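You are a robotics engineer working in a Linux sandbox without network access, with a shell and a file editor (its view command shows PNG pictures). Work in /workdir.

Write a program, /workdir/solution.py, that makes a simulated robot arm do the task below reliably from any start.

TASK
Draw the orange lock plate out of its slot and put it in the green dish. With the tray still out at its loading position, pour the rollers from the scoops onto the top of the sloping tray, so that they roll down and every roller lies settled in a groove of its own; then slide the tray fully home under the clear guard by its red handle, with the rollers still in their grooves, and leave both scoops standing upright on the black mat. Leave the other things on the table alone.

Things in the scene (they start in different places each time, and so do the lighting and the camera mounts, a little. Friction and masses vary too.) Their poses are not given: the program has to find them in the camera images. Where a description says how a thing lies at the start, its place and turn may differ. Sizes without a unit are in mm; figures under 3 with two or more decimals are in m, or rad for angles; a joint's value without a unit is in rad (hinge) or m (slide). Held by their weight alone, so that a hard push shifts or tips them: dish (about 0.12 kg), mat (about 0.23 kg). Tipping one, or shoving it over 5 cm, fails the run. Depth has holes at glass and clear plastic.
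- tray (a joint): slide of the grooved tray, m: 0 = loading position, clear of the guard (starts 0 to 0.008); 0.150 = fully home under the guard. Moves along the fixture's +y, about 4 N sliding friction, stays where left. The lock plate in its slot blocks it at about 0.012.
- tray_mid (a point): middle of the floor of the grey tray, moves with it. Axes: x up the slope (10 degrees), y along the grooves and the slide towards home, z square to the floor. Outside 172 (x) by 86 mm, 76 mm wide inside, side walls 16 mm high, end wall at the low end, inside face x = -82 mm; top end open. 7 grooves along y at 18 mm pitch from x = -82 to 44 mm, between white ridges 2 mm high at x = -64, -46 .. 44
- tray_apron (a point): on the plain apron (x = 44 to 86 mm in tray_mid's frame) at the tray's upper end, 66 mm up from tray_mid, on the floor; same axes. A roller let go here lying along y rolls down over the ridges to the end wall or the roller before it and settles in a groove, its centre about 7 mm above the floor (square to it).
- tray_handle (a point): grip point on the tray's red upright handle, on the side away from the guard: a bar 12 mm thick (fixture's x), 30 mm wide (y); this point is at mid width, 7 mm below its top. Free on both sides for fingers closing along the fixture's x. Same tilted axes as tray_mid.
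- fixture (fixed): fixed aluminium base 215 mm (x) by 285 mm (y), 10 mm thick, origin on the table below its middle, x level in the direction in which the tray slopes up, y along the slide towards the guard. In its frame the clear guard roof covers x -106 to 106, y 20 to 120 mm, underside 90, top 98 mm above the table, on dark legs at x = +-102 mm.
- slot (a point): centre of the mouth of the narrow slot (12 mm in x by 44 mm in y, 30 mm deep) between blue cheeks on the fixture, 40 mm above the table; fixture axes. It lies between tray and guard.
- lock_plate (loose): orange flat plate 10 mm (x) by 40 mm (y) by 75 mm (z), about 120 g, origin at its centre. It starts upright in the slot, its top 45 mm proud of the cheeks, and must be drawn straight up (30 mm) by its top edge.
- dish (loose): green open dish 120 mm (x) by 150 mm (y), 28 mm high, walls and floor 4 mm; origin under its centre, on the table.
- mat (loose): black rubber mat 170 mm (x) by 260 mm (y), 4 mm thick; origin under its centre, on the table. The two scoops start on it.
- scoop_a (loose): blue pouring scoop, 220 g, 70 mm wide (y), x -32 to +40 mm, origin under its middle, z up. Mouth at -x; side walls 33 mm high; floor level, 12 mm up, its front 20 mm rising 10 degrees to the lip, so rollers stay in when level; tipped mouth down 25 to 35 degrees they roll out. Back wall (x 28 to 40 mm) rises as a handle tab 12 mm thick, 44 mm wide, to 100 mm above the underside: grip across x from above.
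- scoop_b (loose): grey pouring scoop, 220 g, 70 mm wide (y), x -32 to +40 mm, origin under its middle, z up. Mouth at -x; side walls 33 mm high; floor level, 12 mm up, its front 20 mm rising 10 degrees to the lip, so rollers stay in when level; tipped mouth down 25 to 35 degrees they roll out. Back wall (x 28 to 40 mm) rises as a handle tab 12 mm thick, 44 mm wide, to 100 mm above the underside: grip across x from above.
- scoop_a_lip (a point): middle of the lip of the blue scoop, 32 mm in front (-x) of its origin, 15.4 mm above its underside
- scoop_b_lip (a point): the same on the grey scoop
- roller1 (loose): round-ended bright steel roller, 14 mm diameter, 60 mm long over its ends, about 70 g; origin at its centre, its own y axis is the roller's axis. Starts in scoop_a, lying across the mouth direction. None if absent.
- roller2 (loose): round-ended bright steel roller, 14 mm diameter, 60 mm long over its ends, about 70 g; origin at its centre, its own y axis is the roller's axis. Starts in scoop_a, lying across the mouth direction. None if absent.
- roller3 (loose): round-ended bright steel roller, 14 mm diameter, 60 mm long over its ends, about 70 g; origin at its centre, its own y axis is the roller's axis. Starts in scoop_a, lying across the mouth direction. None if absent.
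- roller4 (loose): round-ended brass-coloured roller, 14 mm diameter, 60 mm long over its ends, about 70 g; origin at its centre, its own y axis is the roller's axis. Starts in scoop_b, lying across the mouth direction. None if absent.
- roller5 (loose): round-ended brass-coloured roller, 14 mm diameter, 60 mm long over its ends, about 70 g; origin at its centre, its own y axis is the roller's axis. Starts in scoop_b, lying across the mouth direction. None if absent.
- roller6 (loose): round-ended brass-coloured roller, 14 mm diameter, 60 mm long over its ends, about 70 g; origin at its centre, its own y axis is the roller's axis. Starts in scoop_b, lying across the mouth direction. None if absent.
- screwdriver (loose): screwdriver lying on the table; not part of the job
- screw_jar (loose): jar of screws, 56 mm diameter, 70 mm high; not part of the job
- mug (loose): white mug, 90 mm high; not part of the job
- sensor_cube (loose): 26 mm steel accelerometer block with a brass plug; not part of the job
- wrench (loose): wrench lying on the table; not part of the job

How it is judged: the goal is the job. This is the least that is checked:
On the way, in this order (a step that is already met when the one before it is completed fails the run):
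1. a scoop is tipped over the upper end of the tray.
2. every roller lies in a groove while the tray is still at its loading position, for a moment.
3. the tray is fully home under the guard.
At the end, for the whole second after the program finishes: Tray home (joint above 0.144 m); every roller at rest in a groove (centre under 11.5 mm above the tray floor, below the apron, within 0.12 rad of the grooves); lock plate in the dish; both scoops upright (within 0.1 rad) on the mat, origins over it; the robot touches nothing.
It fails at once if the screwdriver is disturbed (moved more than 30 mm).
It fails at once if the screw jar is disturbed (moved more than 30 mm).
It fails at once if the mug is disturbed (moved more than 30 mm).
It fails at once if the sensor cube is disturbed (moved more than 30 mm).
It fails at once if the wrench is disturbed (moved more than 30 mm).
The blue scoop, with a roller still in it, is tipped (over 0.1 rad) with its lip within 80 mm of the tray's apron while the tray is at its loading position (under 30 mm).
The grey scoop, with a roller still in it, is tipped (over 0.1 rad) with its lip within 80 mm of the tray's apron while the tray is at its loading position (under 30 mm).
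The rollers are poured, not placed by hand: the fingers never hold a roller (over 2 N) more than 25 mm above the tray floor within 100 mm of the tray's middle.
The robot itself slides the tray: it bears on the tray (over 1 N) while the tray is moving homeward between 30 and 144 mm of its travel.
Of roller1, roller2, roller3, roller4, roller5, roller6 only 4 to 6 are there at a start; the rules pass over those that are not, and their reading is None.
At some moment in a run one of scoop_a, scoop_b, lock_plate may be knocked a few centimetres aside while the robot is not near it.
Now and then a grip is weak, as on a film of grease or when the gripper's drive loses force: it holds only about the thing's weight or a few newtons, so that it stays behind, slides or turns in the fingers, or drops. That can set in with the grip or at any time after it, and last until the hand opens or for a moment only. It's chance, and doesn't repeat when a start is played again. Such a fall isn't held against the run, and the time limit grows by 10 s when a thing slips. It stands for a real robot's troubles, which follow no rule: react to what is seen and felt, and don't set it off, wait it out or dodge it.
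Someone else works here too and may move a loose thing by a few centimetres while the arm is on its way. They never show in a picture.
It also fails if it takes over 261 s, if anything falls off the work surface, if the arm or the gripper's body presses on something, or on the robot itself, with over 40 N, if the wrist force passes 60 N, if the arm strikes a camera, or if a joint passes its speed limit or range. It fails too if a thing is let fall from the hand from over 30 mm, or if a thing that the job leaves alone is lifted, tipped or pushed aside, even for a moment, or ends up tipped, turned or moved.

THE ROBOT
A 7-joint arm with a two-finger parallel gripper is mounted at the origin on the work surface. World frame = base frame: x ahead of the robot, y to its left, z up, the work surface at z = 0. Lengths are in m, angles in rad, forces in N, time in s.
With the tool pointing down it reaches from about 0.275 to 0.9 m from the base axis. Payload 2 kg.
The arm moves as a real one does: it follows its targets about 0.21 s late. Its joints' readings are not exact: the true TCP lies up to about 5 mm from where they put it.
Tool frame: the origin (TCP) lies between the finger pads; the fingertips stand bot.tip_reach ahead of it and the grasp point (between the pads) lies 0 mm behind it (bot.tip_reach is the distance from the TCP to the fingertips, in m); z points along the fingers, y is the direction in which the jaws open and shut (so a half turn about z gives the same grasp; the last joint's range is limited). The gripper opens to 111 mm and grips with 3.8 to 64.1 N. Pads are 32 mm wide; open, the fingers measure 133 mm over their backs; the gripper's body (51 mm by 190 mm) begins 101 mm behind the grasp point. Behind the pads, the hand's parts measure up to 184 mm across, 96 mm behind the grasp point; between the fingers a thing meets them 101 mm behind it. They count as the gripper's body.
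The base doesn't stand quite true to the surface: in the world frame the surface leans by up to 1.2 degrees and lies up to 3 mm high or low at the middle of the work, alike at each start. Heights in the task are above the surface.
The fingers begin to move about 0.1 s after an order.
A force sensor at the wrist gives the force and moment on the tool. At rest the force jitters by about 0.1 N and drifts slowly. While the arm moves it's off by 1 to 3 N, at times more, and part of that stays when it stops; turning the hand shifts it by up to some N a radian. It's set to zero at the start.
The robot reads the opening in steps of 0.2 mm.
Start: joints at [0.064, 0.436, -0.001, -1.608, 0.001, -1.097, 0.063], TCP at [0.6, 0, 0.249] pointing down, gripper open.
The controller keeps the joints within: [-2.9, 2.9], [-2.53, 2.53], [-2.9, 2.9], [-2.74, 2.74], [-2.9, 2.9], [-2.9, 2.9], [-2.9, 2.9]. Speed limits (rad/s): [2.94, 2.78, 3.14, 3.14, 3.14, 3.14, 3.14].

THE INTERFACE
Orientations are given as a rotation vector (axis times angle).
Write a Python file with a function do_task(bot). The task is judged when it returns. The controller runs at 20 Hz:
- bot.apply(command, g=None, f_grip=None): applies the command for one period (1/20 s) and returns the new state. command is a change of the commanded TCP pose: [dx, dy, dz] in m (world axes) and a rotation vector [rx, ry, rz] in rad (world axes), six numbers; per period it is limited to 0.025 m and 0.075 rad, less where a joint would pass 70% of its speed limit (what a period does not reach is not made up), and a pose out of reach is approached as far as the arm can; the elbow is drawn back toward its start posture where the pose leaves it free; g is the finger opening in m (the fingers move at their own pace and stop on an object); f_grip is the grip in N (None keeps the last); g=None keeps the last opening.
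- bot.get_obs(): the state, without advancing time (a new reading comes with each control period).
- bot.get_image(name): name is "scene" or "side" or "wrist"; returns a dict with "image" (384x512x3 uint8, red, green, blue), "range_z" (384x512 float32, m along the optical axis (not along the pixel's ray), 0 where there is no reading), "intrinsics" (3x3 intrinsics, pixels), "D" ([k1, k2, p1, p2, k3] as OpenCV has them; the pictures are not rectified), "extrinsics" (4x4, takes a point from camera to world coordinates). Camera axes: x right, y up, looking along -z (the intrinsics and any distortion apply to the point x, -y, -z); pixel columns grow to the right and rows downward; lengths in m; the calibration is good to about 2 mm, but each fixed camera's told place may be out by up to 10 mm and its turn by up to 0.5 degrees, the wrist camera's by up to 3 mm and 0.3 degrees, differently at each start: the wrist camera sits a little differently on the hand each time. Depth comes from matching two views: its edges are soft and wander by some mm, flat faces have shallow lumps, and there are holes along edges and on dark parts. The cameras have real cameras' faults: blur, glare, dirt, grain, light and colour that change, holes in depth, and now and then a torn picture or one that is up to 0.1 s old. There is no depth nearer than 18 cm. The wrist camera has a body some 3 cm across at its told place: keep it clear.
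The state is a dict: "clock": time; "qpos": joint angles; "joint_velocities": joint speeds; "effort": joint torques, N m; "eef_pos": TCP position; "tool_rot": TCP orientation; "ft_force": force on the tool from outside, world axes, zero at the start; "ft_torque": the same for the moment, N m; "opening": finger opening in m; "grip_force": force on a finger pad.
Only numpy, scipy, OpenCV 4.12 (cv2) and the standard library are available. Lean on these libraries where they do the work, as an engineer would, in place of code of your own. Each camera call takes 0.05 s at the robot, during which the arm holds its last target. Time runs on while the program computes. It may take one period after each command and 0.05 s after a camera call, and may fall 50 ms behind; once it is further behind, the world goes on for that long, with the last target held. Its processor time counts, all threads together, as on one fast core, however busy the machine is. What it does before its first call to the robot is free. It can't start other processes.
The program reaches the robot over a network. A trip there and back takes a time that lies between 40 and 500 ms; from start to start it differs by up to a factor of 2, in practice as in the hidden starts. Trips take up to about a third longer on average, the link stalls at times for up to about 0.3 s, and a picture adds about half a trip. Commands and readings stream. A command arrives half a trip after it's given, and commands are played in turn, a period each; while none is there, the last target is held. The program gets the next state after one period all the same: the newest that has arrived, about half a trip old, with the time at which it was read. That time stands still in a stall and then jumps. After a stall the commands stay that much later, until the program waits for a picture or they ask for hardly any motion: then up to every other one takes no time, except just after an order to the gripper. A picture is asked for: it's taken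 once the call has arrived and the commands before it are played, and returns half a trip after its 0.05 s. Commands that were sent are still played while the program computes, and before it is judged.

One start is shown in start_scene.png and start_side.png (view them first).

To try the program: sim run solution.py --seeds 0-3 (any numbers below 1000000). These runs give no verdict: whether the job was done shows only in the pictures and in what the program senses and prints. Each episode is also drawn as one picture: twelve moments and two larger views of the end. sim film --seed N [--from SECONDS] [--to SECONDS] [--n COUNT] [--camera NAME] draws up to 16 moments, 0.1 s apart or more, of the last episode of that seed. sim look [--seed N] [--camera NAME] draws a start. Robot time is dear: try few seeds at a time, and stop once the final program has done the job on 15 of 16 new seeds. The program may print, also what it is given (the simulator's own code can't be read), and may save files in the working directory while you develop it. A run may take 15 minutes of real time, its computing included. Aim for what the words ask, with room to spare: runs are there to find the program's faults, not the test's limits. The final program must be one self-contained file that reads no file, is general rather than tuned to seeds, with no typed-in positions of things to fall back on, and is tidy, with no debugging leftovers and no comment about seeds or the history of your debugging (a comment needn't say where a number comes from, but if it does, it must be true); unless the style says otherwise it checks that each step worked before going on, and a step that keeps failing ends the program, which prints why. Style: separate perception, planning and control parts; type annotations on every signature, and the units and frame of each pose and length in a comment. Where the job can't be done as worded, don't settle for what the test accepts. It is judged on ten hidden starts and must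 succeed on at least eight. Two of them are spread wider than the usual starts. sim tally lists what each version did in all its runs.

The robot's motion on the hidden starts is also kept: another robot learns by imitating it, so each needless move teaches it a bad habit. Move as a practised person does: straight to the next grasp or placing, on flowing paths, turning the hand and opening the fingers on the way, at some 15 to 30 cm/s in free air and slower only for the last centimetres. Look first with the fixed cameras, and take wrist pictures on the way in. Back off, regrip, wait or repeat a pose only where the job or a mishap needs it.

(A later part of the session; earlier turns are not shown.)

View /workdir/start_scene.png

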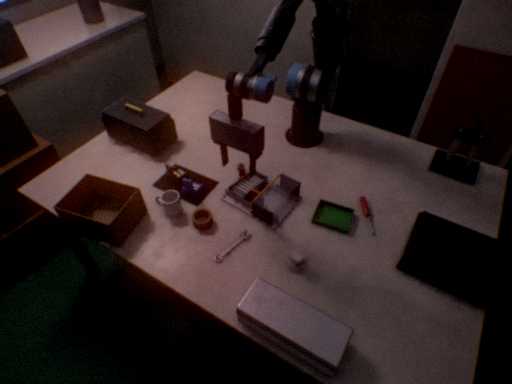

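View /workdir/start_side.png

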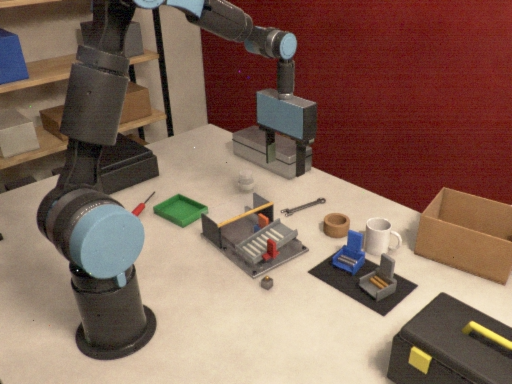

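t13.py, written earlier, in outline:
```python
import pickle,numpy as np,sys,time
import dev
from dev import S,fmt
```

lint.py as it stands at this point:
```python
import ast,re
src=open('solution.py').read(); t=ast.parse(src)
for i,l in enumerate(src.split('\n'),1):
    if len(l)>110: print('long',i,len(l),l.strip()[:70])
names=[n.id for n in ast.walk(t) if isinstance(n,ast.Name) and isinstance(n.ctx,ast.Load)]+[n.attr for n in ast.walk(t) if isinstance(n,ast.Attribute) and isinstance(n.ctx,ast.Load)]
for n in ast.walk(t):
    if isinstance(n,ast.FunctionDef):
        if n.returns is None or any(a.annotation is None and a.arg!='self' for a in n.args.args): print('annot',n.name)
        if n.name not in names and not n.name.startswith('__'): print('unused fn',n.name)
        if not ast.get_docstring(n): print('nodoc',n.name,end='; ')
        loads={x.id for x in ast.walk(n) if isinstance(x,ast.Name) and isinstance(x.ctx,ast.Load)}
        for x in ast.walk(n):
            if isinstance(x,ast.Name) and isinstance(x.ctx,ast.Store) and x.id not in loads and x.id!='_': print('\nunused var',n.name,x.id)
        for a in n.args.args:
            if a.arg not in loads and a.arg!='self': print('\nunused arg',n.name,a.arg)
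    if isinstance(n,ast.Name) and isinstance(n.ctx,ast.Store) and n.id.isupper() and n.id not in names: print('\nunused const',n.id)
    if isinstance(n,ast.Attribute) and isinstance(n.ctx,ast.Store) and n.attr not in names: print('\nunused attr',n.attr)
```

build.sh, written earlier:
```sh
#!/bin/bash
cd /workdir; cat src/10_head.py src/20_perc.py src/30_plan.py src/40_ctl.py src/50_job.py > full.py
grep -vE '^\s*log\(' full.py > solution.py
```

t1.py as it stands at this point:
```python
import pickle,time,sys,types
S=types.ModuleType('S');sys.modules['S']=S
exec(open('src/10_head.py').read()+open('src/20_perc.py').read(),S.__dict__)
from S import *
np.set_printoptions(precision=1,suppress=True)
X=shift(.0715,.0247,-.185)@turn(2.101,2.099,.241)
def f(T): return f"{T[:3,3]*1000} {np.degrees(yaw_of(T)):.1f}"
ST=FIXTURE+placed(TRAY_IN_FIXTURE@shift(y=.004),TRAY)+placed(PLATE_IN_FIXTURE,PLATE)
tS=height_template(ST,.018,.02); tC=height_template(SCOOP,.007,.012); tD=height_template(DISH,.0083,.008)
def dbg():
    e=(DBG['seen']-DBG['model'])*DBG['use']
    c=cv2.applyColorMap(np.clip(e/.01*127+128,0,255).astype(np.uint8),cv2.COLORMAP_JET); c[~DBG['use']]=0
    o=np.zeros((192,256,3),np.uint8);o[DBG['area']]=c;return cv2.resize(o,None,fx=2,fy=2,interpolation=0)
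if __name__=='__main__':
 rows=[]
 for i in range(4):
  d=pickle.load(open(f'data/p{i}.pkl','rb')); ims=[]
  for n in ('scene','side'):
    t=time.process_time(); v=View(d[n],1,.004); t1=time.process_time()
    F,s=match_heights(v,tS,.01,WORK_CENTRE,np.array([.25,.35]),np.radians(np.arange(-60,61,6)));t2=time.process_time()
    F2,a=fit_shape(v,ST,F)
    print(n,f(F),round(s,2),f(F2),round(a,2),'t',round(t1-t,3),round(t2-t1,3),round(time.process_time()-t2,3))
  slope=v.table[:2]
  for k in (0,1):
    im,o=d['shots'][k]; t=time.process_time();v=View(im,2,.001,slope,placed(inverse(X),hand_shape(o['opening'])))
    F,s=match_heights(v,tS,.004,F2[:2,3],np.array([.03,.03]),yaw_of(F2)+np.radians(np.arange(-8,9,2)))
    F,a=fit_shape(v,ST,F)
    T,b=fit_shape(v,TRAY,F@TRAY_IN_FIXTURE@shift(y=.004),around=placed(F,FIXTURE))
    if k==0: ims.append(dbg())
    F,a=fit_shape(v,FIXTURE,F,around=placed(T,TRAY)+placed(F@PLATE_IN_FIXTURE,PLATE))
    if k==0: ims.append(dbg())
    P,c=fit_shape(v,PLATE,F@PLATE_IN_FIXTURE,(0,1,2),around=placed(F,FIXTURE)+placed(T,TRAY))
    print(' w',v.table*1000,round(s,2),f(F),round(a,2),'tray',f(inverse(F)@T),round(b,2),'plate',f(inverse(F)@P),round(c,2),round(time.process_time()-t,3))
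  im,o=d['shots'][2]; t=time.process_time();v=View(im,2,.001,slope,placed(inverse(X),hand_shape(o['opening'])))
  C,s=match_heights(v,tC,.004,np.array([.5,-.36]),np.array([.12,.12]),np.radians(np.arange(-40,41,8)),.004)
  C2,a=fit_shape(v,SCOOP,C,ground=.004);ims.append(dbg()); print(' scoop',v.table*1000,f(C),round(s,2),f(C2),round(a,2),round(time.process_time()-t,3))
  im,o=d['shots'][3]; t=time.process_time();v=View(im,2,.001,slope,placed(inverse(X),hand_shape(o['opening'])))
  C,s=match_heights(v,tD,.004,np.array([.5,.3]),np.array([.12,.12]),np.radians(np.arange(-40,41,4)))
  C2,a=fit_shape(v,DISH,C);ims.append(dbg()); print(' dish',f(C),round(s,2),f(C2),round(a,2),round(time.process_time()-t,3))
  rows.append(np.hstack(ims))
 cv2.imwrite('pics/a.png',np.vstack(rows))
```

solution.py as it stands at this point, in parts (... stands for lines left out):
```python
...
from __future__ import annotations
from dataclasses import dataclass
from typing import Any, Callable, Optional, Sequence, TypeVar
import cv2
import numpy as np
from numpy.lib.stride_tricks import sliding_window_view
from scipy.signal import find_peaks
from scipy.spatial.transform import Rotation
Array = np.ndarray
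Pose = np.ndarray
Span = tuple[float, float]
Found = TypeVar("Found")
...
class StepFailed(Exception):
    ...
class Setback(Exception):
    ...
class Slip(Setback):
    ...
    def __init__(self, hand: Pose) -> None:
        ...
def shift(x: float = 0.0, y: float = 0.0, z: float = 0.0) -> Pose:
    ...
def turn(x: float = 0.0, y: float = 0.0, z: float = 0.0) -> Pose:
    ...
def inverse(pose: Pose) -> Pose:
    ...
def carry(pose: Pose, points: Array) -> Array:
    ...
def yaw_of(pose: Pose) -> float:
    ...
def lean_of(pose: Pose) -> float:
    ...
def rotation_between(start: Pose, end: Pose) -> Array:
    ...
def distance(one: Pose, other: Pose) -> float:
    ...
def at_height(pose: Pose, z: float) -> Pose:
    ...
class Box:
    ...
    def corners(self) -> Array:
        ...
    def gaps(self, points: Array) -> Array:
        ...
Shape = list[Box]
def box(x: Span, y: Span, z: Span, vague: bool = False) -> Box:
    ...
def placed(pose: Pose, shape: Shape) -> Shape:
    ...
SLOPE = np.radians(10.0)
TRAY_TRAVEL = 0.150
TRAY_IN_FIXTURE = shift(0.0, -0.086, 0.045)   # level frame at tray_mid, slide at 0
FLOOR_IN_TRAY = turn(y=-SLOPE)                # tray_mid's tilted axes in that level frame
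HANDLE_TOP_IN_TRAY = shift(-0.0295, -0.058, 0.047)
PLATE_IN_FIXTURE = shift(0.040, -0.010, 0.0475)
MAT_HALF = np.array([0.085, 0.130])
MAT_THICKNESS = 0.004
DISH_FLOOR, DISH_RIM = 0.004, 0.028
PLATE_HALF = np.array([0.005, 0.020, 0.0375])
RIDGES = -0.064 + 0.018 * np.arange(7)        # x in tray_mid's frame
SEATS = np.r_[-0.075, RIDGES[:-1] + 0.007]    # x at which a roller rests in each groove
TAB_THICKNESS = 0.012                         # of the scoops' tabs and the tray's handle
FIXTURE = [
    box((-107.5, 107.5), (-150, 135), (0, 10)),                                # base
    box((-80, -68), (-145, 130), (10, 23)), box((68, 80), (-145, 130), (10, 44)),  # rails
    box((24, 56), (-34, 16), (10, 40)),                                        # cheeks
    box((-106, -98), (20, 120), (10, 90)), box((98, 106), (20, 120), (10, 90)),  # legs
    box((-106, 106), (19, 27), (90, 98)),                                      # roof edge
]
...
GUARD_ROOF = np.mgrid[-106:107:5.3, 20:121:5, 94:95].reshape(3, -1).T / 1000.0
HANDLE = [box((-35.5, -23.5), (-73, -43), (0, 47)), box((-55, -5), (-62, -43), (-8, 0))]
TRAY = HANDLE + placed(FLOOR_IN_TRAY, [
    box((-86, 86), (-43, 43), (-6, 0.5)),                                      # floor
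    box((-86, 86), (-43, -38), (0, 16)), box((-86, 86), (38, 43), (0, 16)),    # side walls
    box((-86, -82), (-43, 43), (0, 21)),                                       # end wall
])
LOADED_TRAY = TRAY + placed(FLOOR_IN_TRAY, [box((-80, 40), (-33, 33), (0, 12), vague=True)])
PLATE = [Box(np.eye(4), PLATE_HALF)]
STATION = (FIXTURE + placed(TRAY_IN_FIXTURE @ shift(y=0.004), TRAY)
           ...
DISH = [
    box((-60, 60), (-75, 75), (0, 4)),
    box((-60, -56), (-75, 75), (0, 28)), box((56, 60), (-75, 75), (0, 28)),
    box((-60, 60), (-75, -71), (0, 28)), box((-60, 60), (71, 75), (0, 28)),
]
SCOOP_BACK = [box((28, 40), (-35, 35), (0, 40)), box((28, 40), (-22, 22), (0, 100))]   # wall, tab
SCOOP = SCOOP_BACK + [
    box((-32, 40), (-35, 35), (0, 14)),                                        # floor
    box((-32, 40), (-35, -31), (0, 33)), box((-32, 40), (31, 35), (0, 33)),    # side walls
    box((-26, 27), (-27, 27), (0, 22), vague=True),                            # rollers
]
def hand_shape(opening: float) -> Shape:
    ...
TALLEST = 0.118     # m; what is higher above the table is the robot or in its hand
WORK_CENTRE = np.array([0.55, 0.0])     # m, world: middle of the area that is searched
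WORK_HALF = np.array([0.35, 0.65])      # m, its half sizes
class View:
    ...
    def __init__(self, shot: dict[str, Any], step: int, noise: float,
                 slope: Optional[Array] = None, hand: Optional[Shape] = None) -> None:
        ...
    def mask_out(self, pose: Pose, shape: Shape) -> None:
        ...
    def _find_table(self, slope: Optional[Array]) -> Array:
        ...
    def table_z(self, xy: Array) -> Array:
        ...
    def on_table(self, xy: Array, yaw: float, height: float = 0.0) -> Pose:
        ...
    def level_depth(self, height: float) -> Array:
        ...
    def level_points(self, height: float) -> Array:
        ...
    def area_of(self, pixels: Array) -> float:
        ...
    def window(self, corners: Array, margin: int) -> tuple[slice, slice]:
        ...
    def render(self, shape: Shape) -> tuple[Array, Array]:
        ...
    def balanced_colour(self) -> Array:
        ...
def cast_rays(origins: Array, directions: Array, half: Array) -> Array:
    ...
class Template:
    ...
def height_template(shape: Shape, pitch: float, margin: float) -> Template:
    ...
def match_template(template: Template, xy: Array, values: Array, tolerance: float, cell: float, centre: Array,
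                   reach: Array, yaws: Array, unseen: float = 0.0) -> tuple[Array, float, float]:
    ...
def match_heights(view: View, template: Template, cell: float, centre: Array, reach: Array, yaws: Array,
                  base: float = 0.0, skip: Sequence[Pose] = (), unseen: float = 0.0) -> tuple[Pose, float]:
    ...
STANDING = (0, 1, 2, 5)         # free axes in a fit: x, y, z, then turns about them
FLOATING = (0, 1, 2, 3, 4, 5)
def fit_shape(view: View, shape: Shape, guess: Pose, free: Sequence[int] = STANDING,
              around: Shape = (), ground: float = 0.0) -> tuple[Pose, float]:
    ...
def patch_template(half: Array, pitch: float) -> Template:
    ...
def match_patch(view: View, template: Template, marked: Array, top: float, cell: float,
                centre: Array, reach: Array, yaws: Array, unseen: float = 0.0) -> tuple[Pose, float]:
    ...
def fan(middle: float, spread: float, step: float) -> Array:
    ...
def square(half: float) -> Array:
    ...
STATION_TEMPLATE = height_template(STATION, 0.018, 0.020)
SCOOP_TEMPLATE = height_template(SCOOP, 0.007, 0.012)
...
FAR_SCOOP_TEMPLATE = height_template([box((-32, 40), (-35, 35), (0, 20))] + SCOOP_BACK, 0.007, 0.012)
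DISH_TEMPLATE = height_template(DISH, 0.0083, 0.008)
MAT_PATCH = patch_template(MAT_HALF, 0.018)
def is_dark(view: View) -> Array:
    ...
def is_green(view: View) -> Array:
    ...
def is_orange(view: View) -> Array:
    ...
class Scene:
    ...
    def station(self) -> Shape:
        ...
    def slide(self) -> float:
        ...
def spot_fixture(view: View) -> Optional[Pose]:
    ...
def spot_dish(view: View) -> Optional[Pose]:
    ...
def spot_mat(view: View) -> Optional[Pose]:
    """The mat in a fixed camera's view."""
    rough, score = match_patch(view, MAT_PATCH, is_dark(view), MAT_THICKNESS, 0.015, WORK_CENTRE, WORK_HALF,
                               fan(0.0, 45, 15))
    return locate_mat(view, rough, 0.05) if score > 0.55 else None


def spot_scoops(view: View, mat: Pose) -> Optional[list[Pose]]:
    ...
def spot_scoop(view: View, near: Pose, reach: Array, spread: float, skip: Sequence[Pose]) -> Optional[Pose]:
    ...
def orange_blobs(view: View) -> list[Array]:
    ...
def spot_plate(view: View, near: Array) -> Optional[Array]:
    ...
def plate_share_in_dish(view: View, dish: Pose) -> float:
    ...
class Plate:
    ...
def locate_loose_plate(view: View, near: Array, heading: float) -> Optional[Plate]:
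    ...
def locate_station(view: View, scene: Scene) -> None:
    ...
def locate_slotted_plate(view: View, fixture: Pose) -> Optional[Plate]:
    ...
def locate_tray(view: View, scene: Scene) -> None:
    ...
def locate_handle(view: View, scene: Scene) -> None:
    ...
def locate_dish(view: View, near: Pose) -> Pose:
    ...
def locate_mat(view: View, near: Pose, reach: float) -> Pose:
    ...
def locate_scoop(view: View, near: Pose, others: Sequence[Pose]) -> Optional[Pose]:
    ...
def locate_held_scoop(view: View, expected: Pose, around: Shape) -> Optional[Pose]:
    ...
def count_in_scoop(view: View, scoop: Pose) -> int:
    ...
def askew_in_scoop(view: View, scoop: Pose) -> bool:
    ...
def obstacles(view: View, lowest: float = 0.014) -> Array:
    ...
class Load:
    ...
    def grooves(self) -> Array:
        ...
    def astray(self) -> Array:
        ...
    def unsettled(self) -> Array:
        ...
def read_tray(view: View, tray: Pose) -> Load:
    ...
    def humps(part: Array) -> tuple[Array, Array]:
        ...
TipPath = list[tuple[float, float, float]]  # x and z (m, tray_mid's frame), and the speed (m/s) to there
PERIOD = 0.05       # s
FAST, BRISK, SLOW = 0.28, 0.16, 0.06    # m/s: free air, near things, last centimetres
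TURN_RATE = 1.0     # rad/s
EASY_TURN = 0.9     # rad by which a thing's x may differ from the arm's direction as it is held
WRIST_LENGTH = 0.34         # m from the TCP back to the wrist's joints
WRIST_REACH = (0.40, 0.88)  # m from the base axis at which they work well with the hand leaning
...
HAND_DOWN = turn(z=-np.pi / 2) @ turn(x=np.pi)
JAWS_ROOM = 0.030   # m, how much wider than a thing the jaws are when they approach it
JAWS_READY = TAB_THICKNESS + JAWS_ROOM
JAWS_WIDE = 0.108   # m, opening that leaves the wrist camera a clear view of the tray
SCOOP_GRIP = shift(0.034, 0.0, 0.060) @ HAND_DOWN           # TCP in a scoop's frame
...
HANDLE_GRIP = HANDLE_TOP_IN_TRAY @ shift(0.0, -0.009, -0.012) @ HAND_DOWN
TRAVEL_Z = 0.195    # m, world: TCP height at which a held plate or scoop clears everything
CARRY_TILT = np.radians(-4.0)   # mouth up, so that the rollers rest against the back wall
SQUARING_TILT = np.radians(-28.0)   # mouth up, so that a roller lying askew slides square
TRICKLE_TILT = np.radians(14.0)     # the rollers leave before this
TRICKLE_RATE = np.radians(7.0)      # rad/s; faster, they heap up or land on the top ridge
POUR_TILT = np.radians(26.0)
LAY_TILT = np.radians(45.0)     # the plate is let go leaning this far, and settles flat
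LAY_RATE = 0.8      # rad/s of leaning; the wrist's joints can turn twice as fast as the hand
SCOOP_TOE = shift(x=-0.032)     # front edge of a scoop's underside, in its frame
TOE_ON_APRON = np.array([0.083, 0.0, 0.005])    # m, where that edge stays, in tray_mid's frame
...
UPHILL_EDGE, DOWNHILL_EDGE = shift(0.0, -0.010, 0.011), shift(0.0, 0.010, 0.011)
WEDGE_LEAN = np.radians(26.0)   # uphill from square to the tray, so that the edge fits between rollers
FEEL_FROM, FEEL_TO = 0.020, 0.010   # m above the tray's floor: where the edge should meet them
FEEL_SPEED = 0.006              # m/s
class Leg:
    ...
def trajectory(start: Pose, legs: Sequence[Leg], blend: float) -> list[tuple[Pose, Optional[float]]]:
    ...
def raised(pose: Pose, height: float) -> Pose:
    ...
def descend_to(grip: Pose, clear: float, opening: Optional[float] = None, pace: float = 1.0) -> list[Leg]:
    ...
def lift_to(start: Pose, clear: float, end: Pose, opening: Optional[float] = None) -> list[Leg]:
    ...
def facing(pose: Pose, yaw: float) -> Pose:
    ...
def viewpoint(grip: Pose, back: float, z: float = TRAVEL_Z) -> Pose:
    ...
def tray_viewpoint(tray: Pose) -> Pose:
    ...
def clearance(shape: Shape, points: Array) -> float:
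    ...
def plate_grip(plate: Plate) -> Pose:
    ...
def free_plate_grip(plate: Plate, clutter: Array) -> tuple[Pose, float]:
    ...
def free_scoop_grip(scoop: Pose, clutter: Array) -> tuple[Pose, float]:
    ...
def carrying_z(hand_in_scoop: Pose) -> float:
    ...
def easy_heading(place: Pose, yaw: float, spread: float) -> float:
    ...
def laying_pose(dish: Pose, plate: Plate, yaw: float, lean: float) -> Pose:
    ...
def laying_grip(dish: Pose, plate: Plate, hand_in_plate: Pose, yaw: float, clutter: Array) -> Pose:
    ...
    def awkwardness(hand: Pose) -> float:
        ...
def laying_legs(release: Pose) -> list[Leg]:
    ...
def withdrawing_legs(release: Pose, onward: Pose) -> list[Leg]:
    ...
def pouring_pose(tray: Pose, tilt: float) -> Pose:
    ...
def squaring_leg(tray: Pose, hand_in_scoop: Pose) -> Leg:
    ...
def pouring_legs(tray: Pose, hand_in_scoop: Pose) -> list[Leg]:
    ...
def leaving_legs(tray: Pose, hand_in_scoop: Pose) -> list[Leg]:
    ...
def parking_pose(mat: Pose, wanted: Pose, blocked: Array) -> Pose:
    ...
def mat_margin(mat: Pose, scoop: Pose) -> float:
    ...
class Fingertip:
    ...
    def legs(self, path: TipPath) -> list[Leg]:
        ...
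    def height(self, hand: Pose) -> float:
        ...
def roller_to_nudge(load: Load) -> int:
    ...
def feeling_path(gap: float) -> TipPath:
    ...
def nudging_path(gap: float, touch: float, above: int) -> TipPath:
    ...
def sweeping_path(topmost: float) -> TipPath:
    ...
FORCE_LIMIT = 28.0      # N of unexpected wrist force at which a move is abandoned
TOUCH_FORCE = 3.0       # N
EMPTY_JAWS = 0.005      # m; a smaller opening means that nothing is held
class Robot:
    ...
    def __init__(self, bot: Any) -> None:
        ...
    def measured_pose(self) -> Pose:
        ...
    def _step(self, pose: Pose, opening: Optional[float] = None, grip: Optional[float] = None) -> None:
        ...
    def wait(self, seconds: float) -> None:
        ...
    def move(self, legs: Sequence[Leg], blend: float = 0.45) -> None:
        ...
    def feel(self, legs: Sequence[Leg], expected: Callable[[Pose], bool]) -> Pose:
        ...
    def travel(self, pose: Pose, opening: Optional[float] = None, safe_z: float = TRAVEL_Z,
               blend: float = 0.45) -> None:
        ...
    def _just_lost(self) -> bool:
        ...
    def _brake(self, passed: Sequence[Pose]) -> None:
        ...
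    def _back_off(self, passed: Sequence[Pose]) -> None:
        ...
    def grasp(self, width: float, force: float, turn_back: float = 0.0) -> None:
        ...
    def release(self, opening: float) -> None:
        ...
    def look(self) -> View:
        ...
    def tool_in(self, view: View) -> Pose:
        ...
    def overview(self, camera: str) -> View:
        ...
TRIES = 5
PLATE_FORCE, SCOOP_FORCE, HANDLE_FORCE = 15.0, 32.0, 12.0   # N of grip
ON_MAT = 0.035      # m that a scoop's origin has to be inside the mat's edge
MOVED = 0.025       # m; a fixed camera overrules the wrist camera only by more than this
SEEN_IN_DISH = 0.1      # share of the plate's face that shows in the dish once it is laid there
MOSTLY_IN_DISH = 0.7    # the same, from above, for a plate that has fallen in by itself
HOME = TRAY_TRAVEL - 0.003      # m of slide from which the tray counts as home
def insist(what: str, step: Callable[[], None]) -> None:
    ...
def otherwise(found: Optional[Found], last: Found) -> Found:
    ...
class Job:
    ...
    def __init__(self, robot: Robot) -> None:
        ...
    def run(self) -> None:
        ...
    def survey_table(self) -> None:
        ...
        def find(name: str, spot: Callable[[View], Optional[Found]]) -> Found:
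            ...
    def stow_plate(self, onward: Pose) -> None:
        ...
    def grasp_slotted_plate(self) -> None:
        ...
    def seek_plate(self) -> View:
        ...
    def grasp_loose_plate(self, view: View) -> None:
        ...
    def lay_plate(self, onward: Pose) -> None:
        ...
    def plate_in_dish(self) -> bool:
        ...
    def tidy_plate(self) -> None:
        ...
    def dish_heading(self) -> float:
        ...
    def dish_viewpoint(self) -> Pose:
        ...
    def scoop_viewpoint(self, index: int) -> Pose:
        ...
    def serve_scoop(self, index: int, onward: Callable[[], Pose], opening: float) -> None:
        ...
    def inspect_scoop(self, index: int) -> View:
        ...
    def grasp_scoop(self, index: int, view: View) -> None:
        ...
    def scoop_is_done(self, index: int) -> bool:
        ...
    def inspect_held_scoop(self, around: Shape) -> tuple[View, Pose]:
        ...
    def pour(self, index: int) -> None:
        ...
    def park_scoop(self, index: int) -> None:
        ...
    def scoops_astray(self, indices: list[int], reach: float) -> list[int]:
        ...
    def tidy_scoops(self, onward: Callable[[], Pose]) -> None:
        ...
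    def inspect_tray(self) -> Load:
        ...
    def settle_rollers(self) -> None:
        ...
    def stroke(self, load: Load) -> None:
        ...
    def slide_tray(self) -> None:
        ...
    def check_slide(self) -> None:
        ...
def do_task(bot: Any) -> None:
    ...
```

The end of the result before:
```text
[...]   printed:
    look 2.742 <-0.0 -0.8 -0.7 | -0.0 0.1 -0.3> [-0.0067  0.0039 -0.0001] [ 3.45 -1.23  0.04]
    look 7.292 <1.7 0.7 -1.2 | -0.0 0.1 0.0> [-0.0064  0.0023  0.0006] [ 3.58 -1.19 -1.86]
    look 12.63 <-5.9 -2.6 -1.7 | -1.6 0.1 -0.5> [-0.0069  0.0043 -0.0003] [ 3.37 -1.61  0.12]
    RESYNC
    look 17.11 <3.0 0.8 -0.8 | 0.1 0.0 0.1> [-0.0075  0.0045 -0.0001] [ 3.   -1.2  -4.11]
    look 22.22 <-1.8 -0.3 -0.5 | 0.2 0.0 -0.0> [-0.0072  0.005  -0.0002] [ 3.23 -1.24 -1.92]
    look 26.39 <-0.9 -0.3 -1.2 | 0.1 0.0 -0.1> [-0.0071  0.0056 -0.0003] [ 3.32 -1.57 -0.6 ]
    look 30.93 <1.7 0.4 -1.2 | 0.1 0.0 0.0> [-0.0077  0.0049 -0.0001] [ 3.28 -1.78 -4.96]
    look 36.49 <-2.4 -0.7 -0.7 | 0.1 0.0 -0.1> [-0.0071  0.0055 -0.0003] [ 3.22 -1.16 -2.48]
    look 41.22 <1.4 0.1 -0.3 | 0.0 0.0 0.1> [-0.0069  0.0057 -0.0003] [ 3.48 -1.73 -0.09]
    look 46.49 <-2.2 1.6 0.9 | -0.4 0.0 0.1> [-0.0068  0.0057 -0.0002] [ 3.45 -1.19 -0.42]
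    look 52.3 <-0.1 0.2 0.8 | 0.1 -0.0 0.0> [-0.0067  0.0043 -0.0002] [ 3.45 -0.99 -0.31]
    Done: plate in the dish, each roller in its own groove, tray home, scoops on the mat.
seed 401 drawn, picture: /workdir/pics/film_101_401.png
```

```bash
cd /workdir && cat > t24.py <<'P'
import os; os.environ['OPENBLAS_NUM_THREADS']='1'
from t13 import *
R={}
for n,im in pickle.load(open('sides.pkl','rb'))[::2]:
    v=S.View(im,1,.004); m=S.spot_mat(v); loc=S.carry(S.inverse(m),v.level_points(.002)); h0=v.height.copy(); dark=S.is_dark(v)
    for hid in (0,.07,.11):
        v.height=h0.copy(); 
        if hid: v.height[(loc[...,1]<-.13+hid)&(np.abs(loc[...,0])<.2)&(loc[...,1]>-.3)]=.15
        for un in (0,.25,.4):
            p,s=S.match_patch(v,S.MAT_PATCH,dark,.004,.015,S.WORK_CENTRE,S.WORK_HALF,S.fan(0,45,15),un)
            R.setdefault((hid,un),[]).append((S.distance(p,m),s))
for k,r in R.items():
    r=np.array(r); print(k,'wrong',(r[:,0]>.05).sum(),'of',len(r),'score min %.2f mean %.2f'%(r[:,1].min(),r[:,1].mean()))
P
python3 t24.py
```

```text
(0, 0) wrong 0 of 30 score min 0.61 mean 0.68
(0, 0.25) wrong 0 of 30 score min 0.65 mean 0.72
(0, 0.4) wrong 0 of 30 score min 0.68 mean 0.74
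(0.07, 0) wrong 4 of 30 score min 0.48 mean 0.54
(0.07, 0.25) wrong 0 of 30 score min 0.54 mean 0.62
(0.07, 0.4) wrong 0 of 30 score min 0.60 mean 0.67
(0.11, 0) wrong 5 of 30 score min 0.46 mean 0.50
(0.11, 0.25) wrong 3 of 30 score min 0.54 mean 0.59
(0.11, 0.4) wrong 1 of 30 score min 0.59 mean 0.65
```

```bash
cd /workdir && python3 - <<'P'
t=open('src/20_perc.py').read()
a="                               fan(0.0, 45, 15))\n"; assert t.count(a)==1
t=t.replace(a,"                               fan(0.0, 45, 15), unseen=0.4)\n")
a="0.05) if score > 0.55 else None"; assert t.count(a)==1
t=t.replace(a,"0.05) if score > 0.58 else None")
open('src/20_perc.py','w').write(t)
P
./build.sh; python3 lint.py; echo; md5sum solution.py; : > final.txt; for r in 500-503 504-507; do sim run solution.py --seeds $r 2>&1 | tee -a final.txt | sed 's/(forces smoothed.*limit)//' | grep -vE "printed|drawn"; done
```

```text
unused fn do_task
nodoc __init__; nodoc __init__; nodoc __init__; 
62a5b73b2e228020077c2fe4a9227749  solution.py
seed 500: ran (60.48 s, 1.28 s of it while the program computed)
  peaks : {'wrist_N': 15.07, 'joint_speed': 0.48}; upsets: ['dish was moved 22 mm at 7.1 s']
    Done: plate in the dish, each roller in its own groove, tray home, scoops on the mat.
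seed 501: ran (59.68 s, 1.39 s of it while the program computed)
  peaks : {'wrist_N': 23.28, 'joint_speed': 0.47}; upsets: ['lock_plate knocked at 12.3 s']
    Done: plate in the dish, each roller in its own groove, tray home, scoops on the mat.
seed 502: ran (61.09 s, 1.39 s of it while the program computed)
  peaks : {'wrist_N': 18.52, 'joint_speed': 0.47}; upsets: ['dish was moved 20 mm at 7.7 s', 'scoop_a knocked at 43.5 s']
    Done: plate in the dish, each roller in its own groove, tray home, scoops on the mat.
seed 503: ran (57.58 s, 1.51 s of it while the program computed)
  peaks : {'wrist_N': 17.49, 'joint_speed': 0.48}; upsets: ['lock_plate knocked at 42.1 s']
    Done: plate in the dish, each roller in its own groove, tray home, scoops on the mat.
4 run
seed 504: ran (67.04 s, 1.89 s of it while the program computed)
  peaks : {'wrist_N': 17.72, 'joint_speed': 0.47}; upsets: ['scoop_a knocked at 40.3 s']
    Done: plate in the dish, each roller in its own groove, tray home, scoops on the mat.
seed 505: ran (56.37 s, 1.48 s of it while the program computed)
  peaks : {'wrist_N': 20.19, 'joint_speed': 0.47}; upsets: ['lock_plate knocked at 20.3 s']
    Done: plate in the dish, each roller in its own groove, tray home, scoops on the mat.
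seed 506: ran (63.09 s, 1.27 s of it while the program computed)
  peaks : {'wrist_N': 16.06, 'joint_speed': 0.48}; upsets: ['dish was moved 34 mm at 7.1 s', 'lock_plate knocked at 26.6 s']
    empty the first scoop: the grip went weak, so it was set down again
    Done: plate in the dish, each roller in its own groove, tray home, scoops on the mat.
seed 507: ran (59.65 s, 2.3 s of it while the program computed)
  peaks : {'wrist_N': 20.71, 'joint_speed': 0.48}; upsets: ['scoop_b knocked at 11.6 s']
    Done: plate in the dish, each roller in its own groove, tray home, scoops on the mat.
4 run
```

```bash
cd /workdir && for r in 508-511 512-515; do sim run solution.py --seeds $r 2>&1 | tee -a final.txt | sed 's/(forces smoothed.*limit)//' | grep -vE "printed|drawn"; done; python3 - <<'P'
import cv2,re,numpy as np
fs=re.findall(r'seed (\d+) drawn, picture: (\S+)',open('final.txt').read())
T=[]
for s,f in fs:
    im=cv2.imread(f)[675:]; a=np.hstack([im[130:420,20:430],im[130:420,740:1130]]).copy(); cv2.putText(a,s,(5,25),0,.9,(255,0,255),2); T.append(a)
for k in (0,1): cv2.imwrite(f'pics/end{k}.png',np.vstack([np.hstack(T[8*k+i:8*k+i+2]) for i in range(0,8,2)]))
P
sim tally
```

View /workdir/pics/end0.png

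View /workdir/pics/end1.png

```text
seed 508: ran (57.07 s, 1.07 s of it while the program computed)
  peaks : {'wrist_N': 19.61, 'joint_speed': 0.47}; upsets: ['dish was moved 34 mm at 7.7 s']
    Done: plate in the dish, each roller in its own groove, tray home, scoops on the mat.
seed 509: ran (57.23 s, 1.5 s of it while the program computed)
  peaks : {'wrist_N': 24.54, 'joint_speed': 0.47}; upsets: ['scoop_b knocked at 13.9 s']
    Done: plate in the dish, each roller in its own groove, tray home, scoops on the mat.
seed 510: ran (57.85 s, 1.12 s of it while the program computed)
  peaks : {'wrist_N': 24.77, 'joint_speed': 0.47}; upsets: ['lock_plate knocked at 33.0 s']
    Done: plate in the dish, each roller in its own groove, tray home, scoops on the mat.
seed 511: ran (57.49 s, 1.09 s of it while the program computed)
  peaks : {'wrist_N': 24.48, 'joint_speed': 0.49}
    Done: plate in the dish, each roller in its own groove, tray home, scoops on the mat.
4 run
seed 512: ran (69.38 s, 2.03 s of it while the program computed)
  peaks : {'wrist_N': 12.34, 'joint_speed': 0.47}; upsets: ['scoop_b knocked at 40.5 s']
    Done: plate in the dish, each roller in its own groove, tray home, scoops on the mat.
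seed 513: ran (57.38 s, 1.14 s of it while the program computed)
  peaks : {'wrist_N': 11.05, 'joint_speed': 0.48}; upsets: ['dish was moved 31 mm at 7.1 s']
    Done: plate in the dish, each roller in its own groove, tray home, scoops on the mat.
seed 514: ran (59.43 s, 0.89 s of it while the program computed)
  peaks : {'wrist_N': 20.86, 'joint_speed': 0.47}
    Done: plate in the dish, each roller in its own groove, tray home, scoops on the mat.
seed 515: ran (59.48 s, 1.48 s of it while the program computed)
  peaks : {'wrist_N': 26.18, 'joint_speed': 0.45}; upsets: ['scoop_b knocked at 44.8 s']
    Done: plate in the dish, each roller in its own groove, tray home, scoops on the mat.
4 run
versions 1-2: 5 runs
version 3, dev.py: 8 runs, on seeds 1-3; peak wrist force 23 N, highest fall 16 mm, largest shift of a thing to be left alone 0 mm
version 4, exp1.py: 4 runs, on seeds 2-4; peak wrist force 19 N, highest fall 15 mm, largest shift of a thing to be left alone 0 mm
version 5, dev.py: 20 runs, on seeds 2-15; peak wrist force 58 N, highest fall 17 mm, largest shift of a thing to be left alone 0 mm
version 6, dev.py: 17 runs, on seeds 16-27,210,312,315,401; peak wrist force 68 N, highest fall 112 mm, largest shift of a thing to be left alone 0 mm
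version 7, dev.py: 1 runs, on seeds 27; peak wrist force 23 N, highest fall 21 mm, largest shift of a thing to be left alone 0 mm
version 8, solution.py: 4 runs, on seeds 100-103; peak wrist force 20 N, highest fall 14 mm, largest shift of a thing to be left alone 0 mm
version 9, probe2.py: 16 runs, on seeds 100-103,200-211; peak wrist force 0 N, highest fall 0 mm, largest shift of a thing to be left alone 0 mm
version 10, dev.py: 1 runs, on seeds 210; peak wrist force 74 N, highest fall 15 mm, largest shift of a thing to be left alone 0 mm
version 11, solution.py: 16 runs, on seeds 300-315; peak wrist force 66 N, highest fall 15 mm, largest shift of a thing to be left alone 2 mm
version 12, solution.py: 8 runs, on seeds 400-407; peak wrist force 35 N, highest fall 14 mm, largest shift of a thing to be left alone 0 mm
version 13, dev2.py: 1 runs, on seeds 401; peak wrist force 24 N, highest fall 11 mm, largest shift of a thing to be left alone 0 mm
version 14, solution.py as it stands: 16 runs, on seeds 500-515; peak wrist force 26 N, highest fall 15 mm, largest shift of a thing to be left alone 0 mm
```

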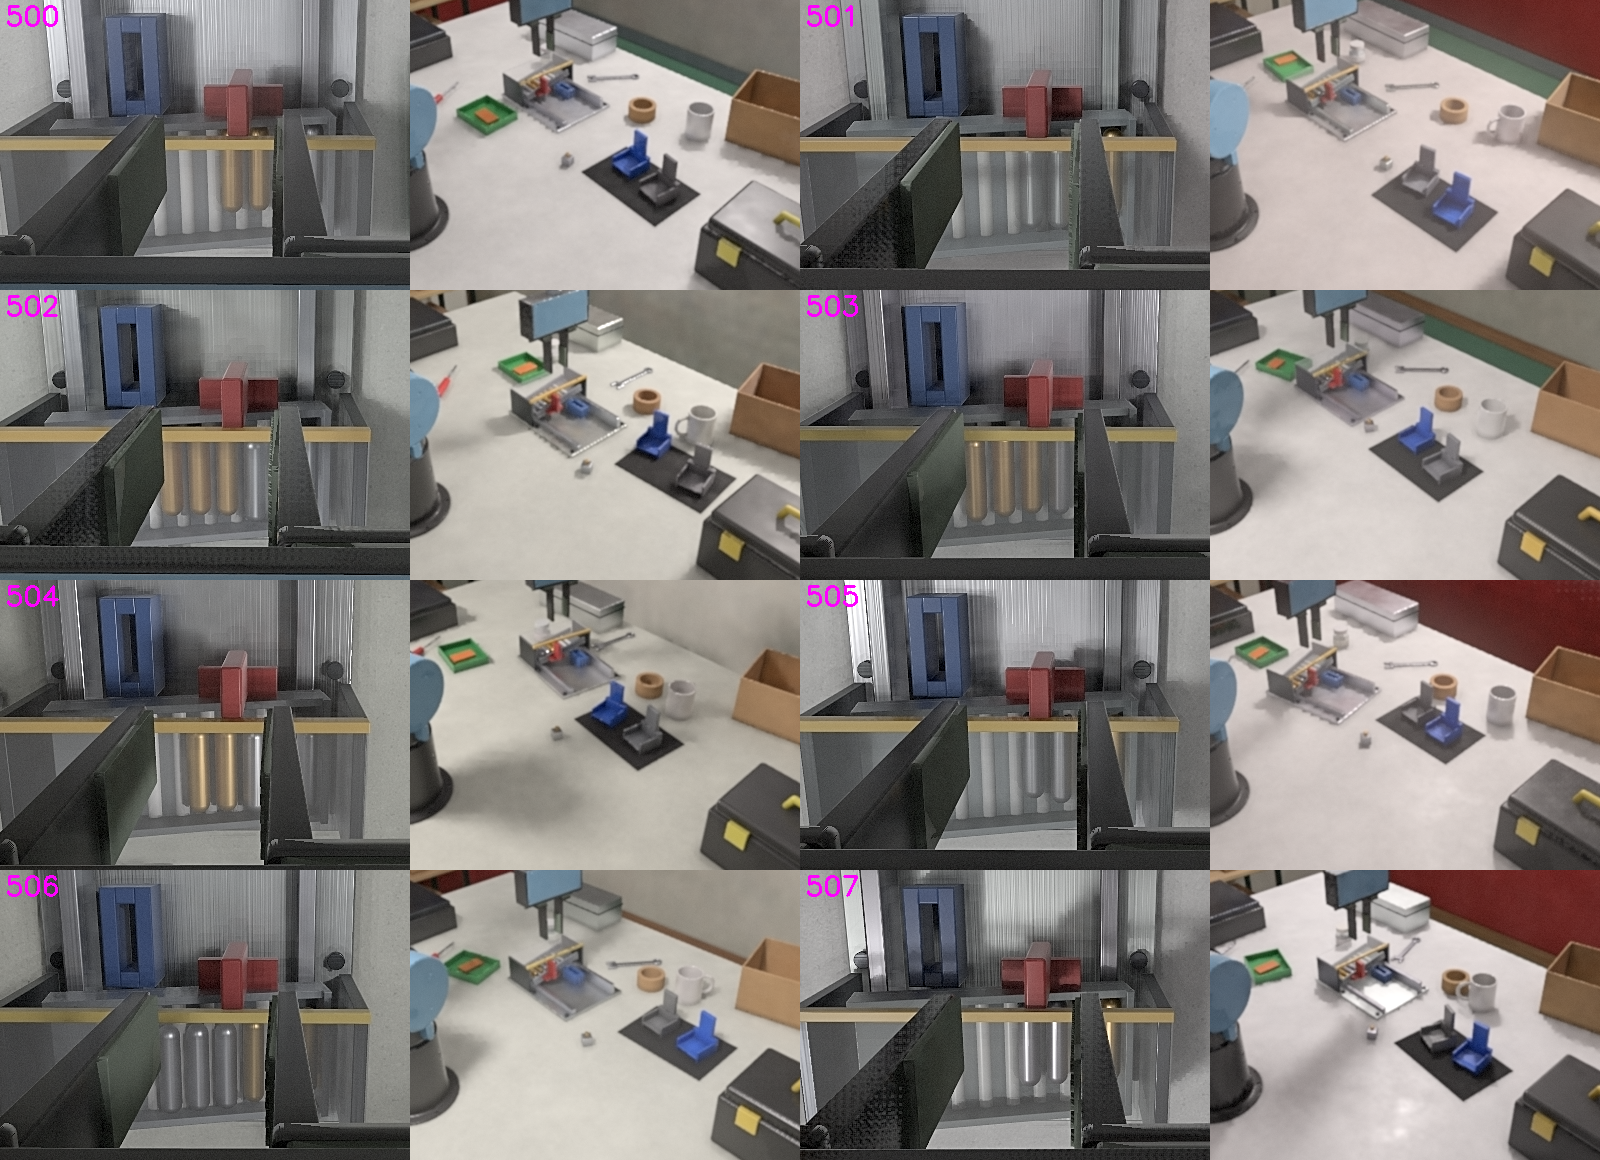

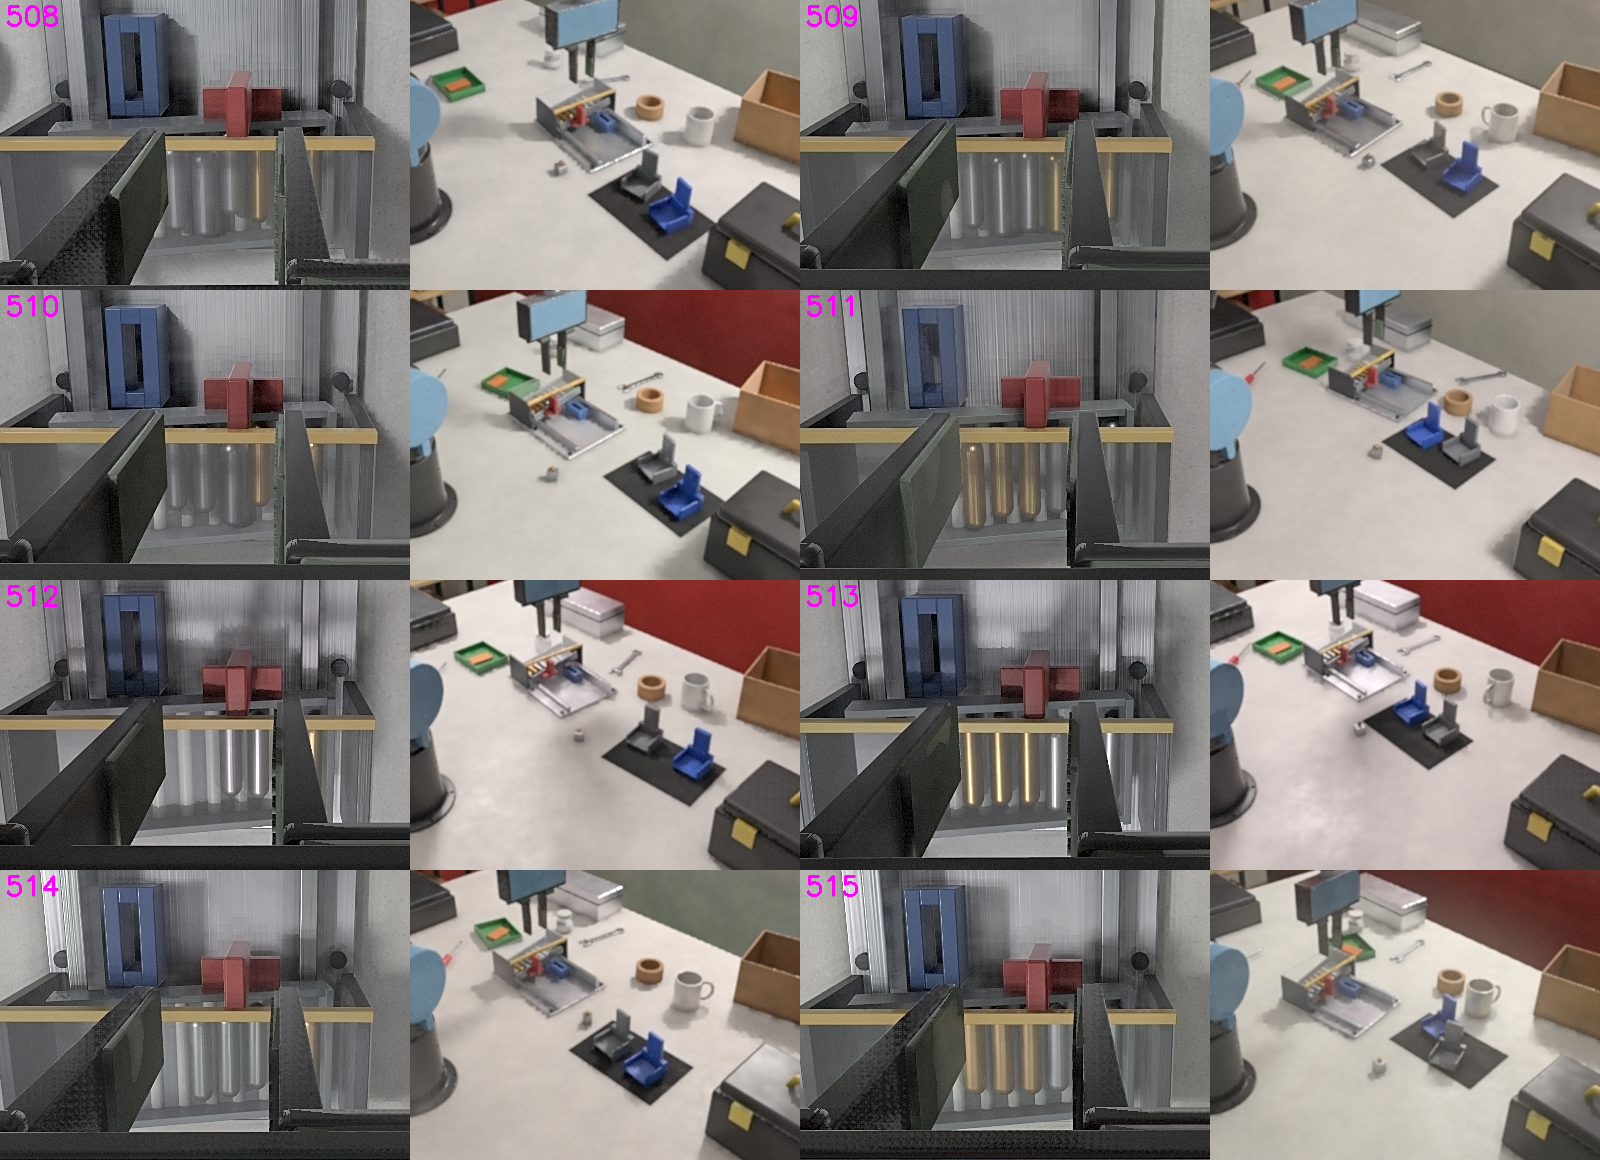

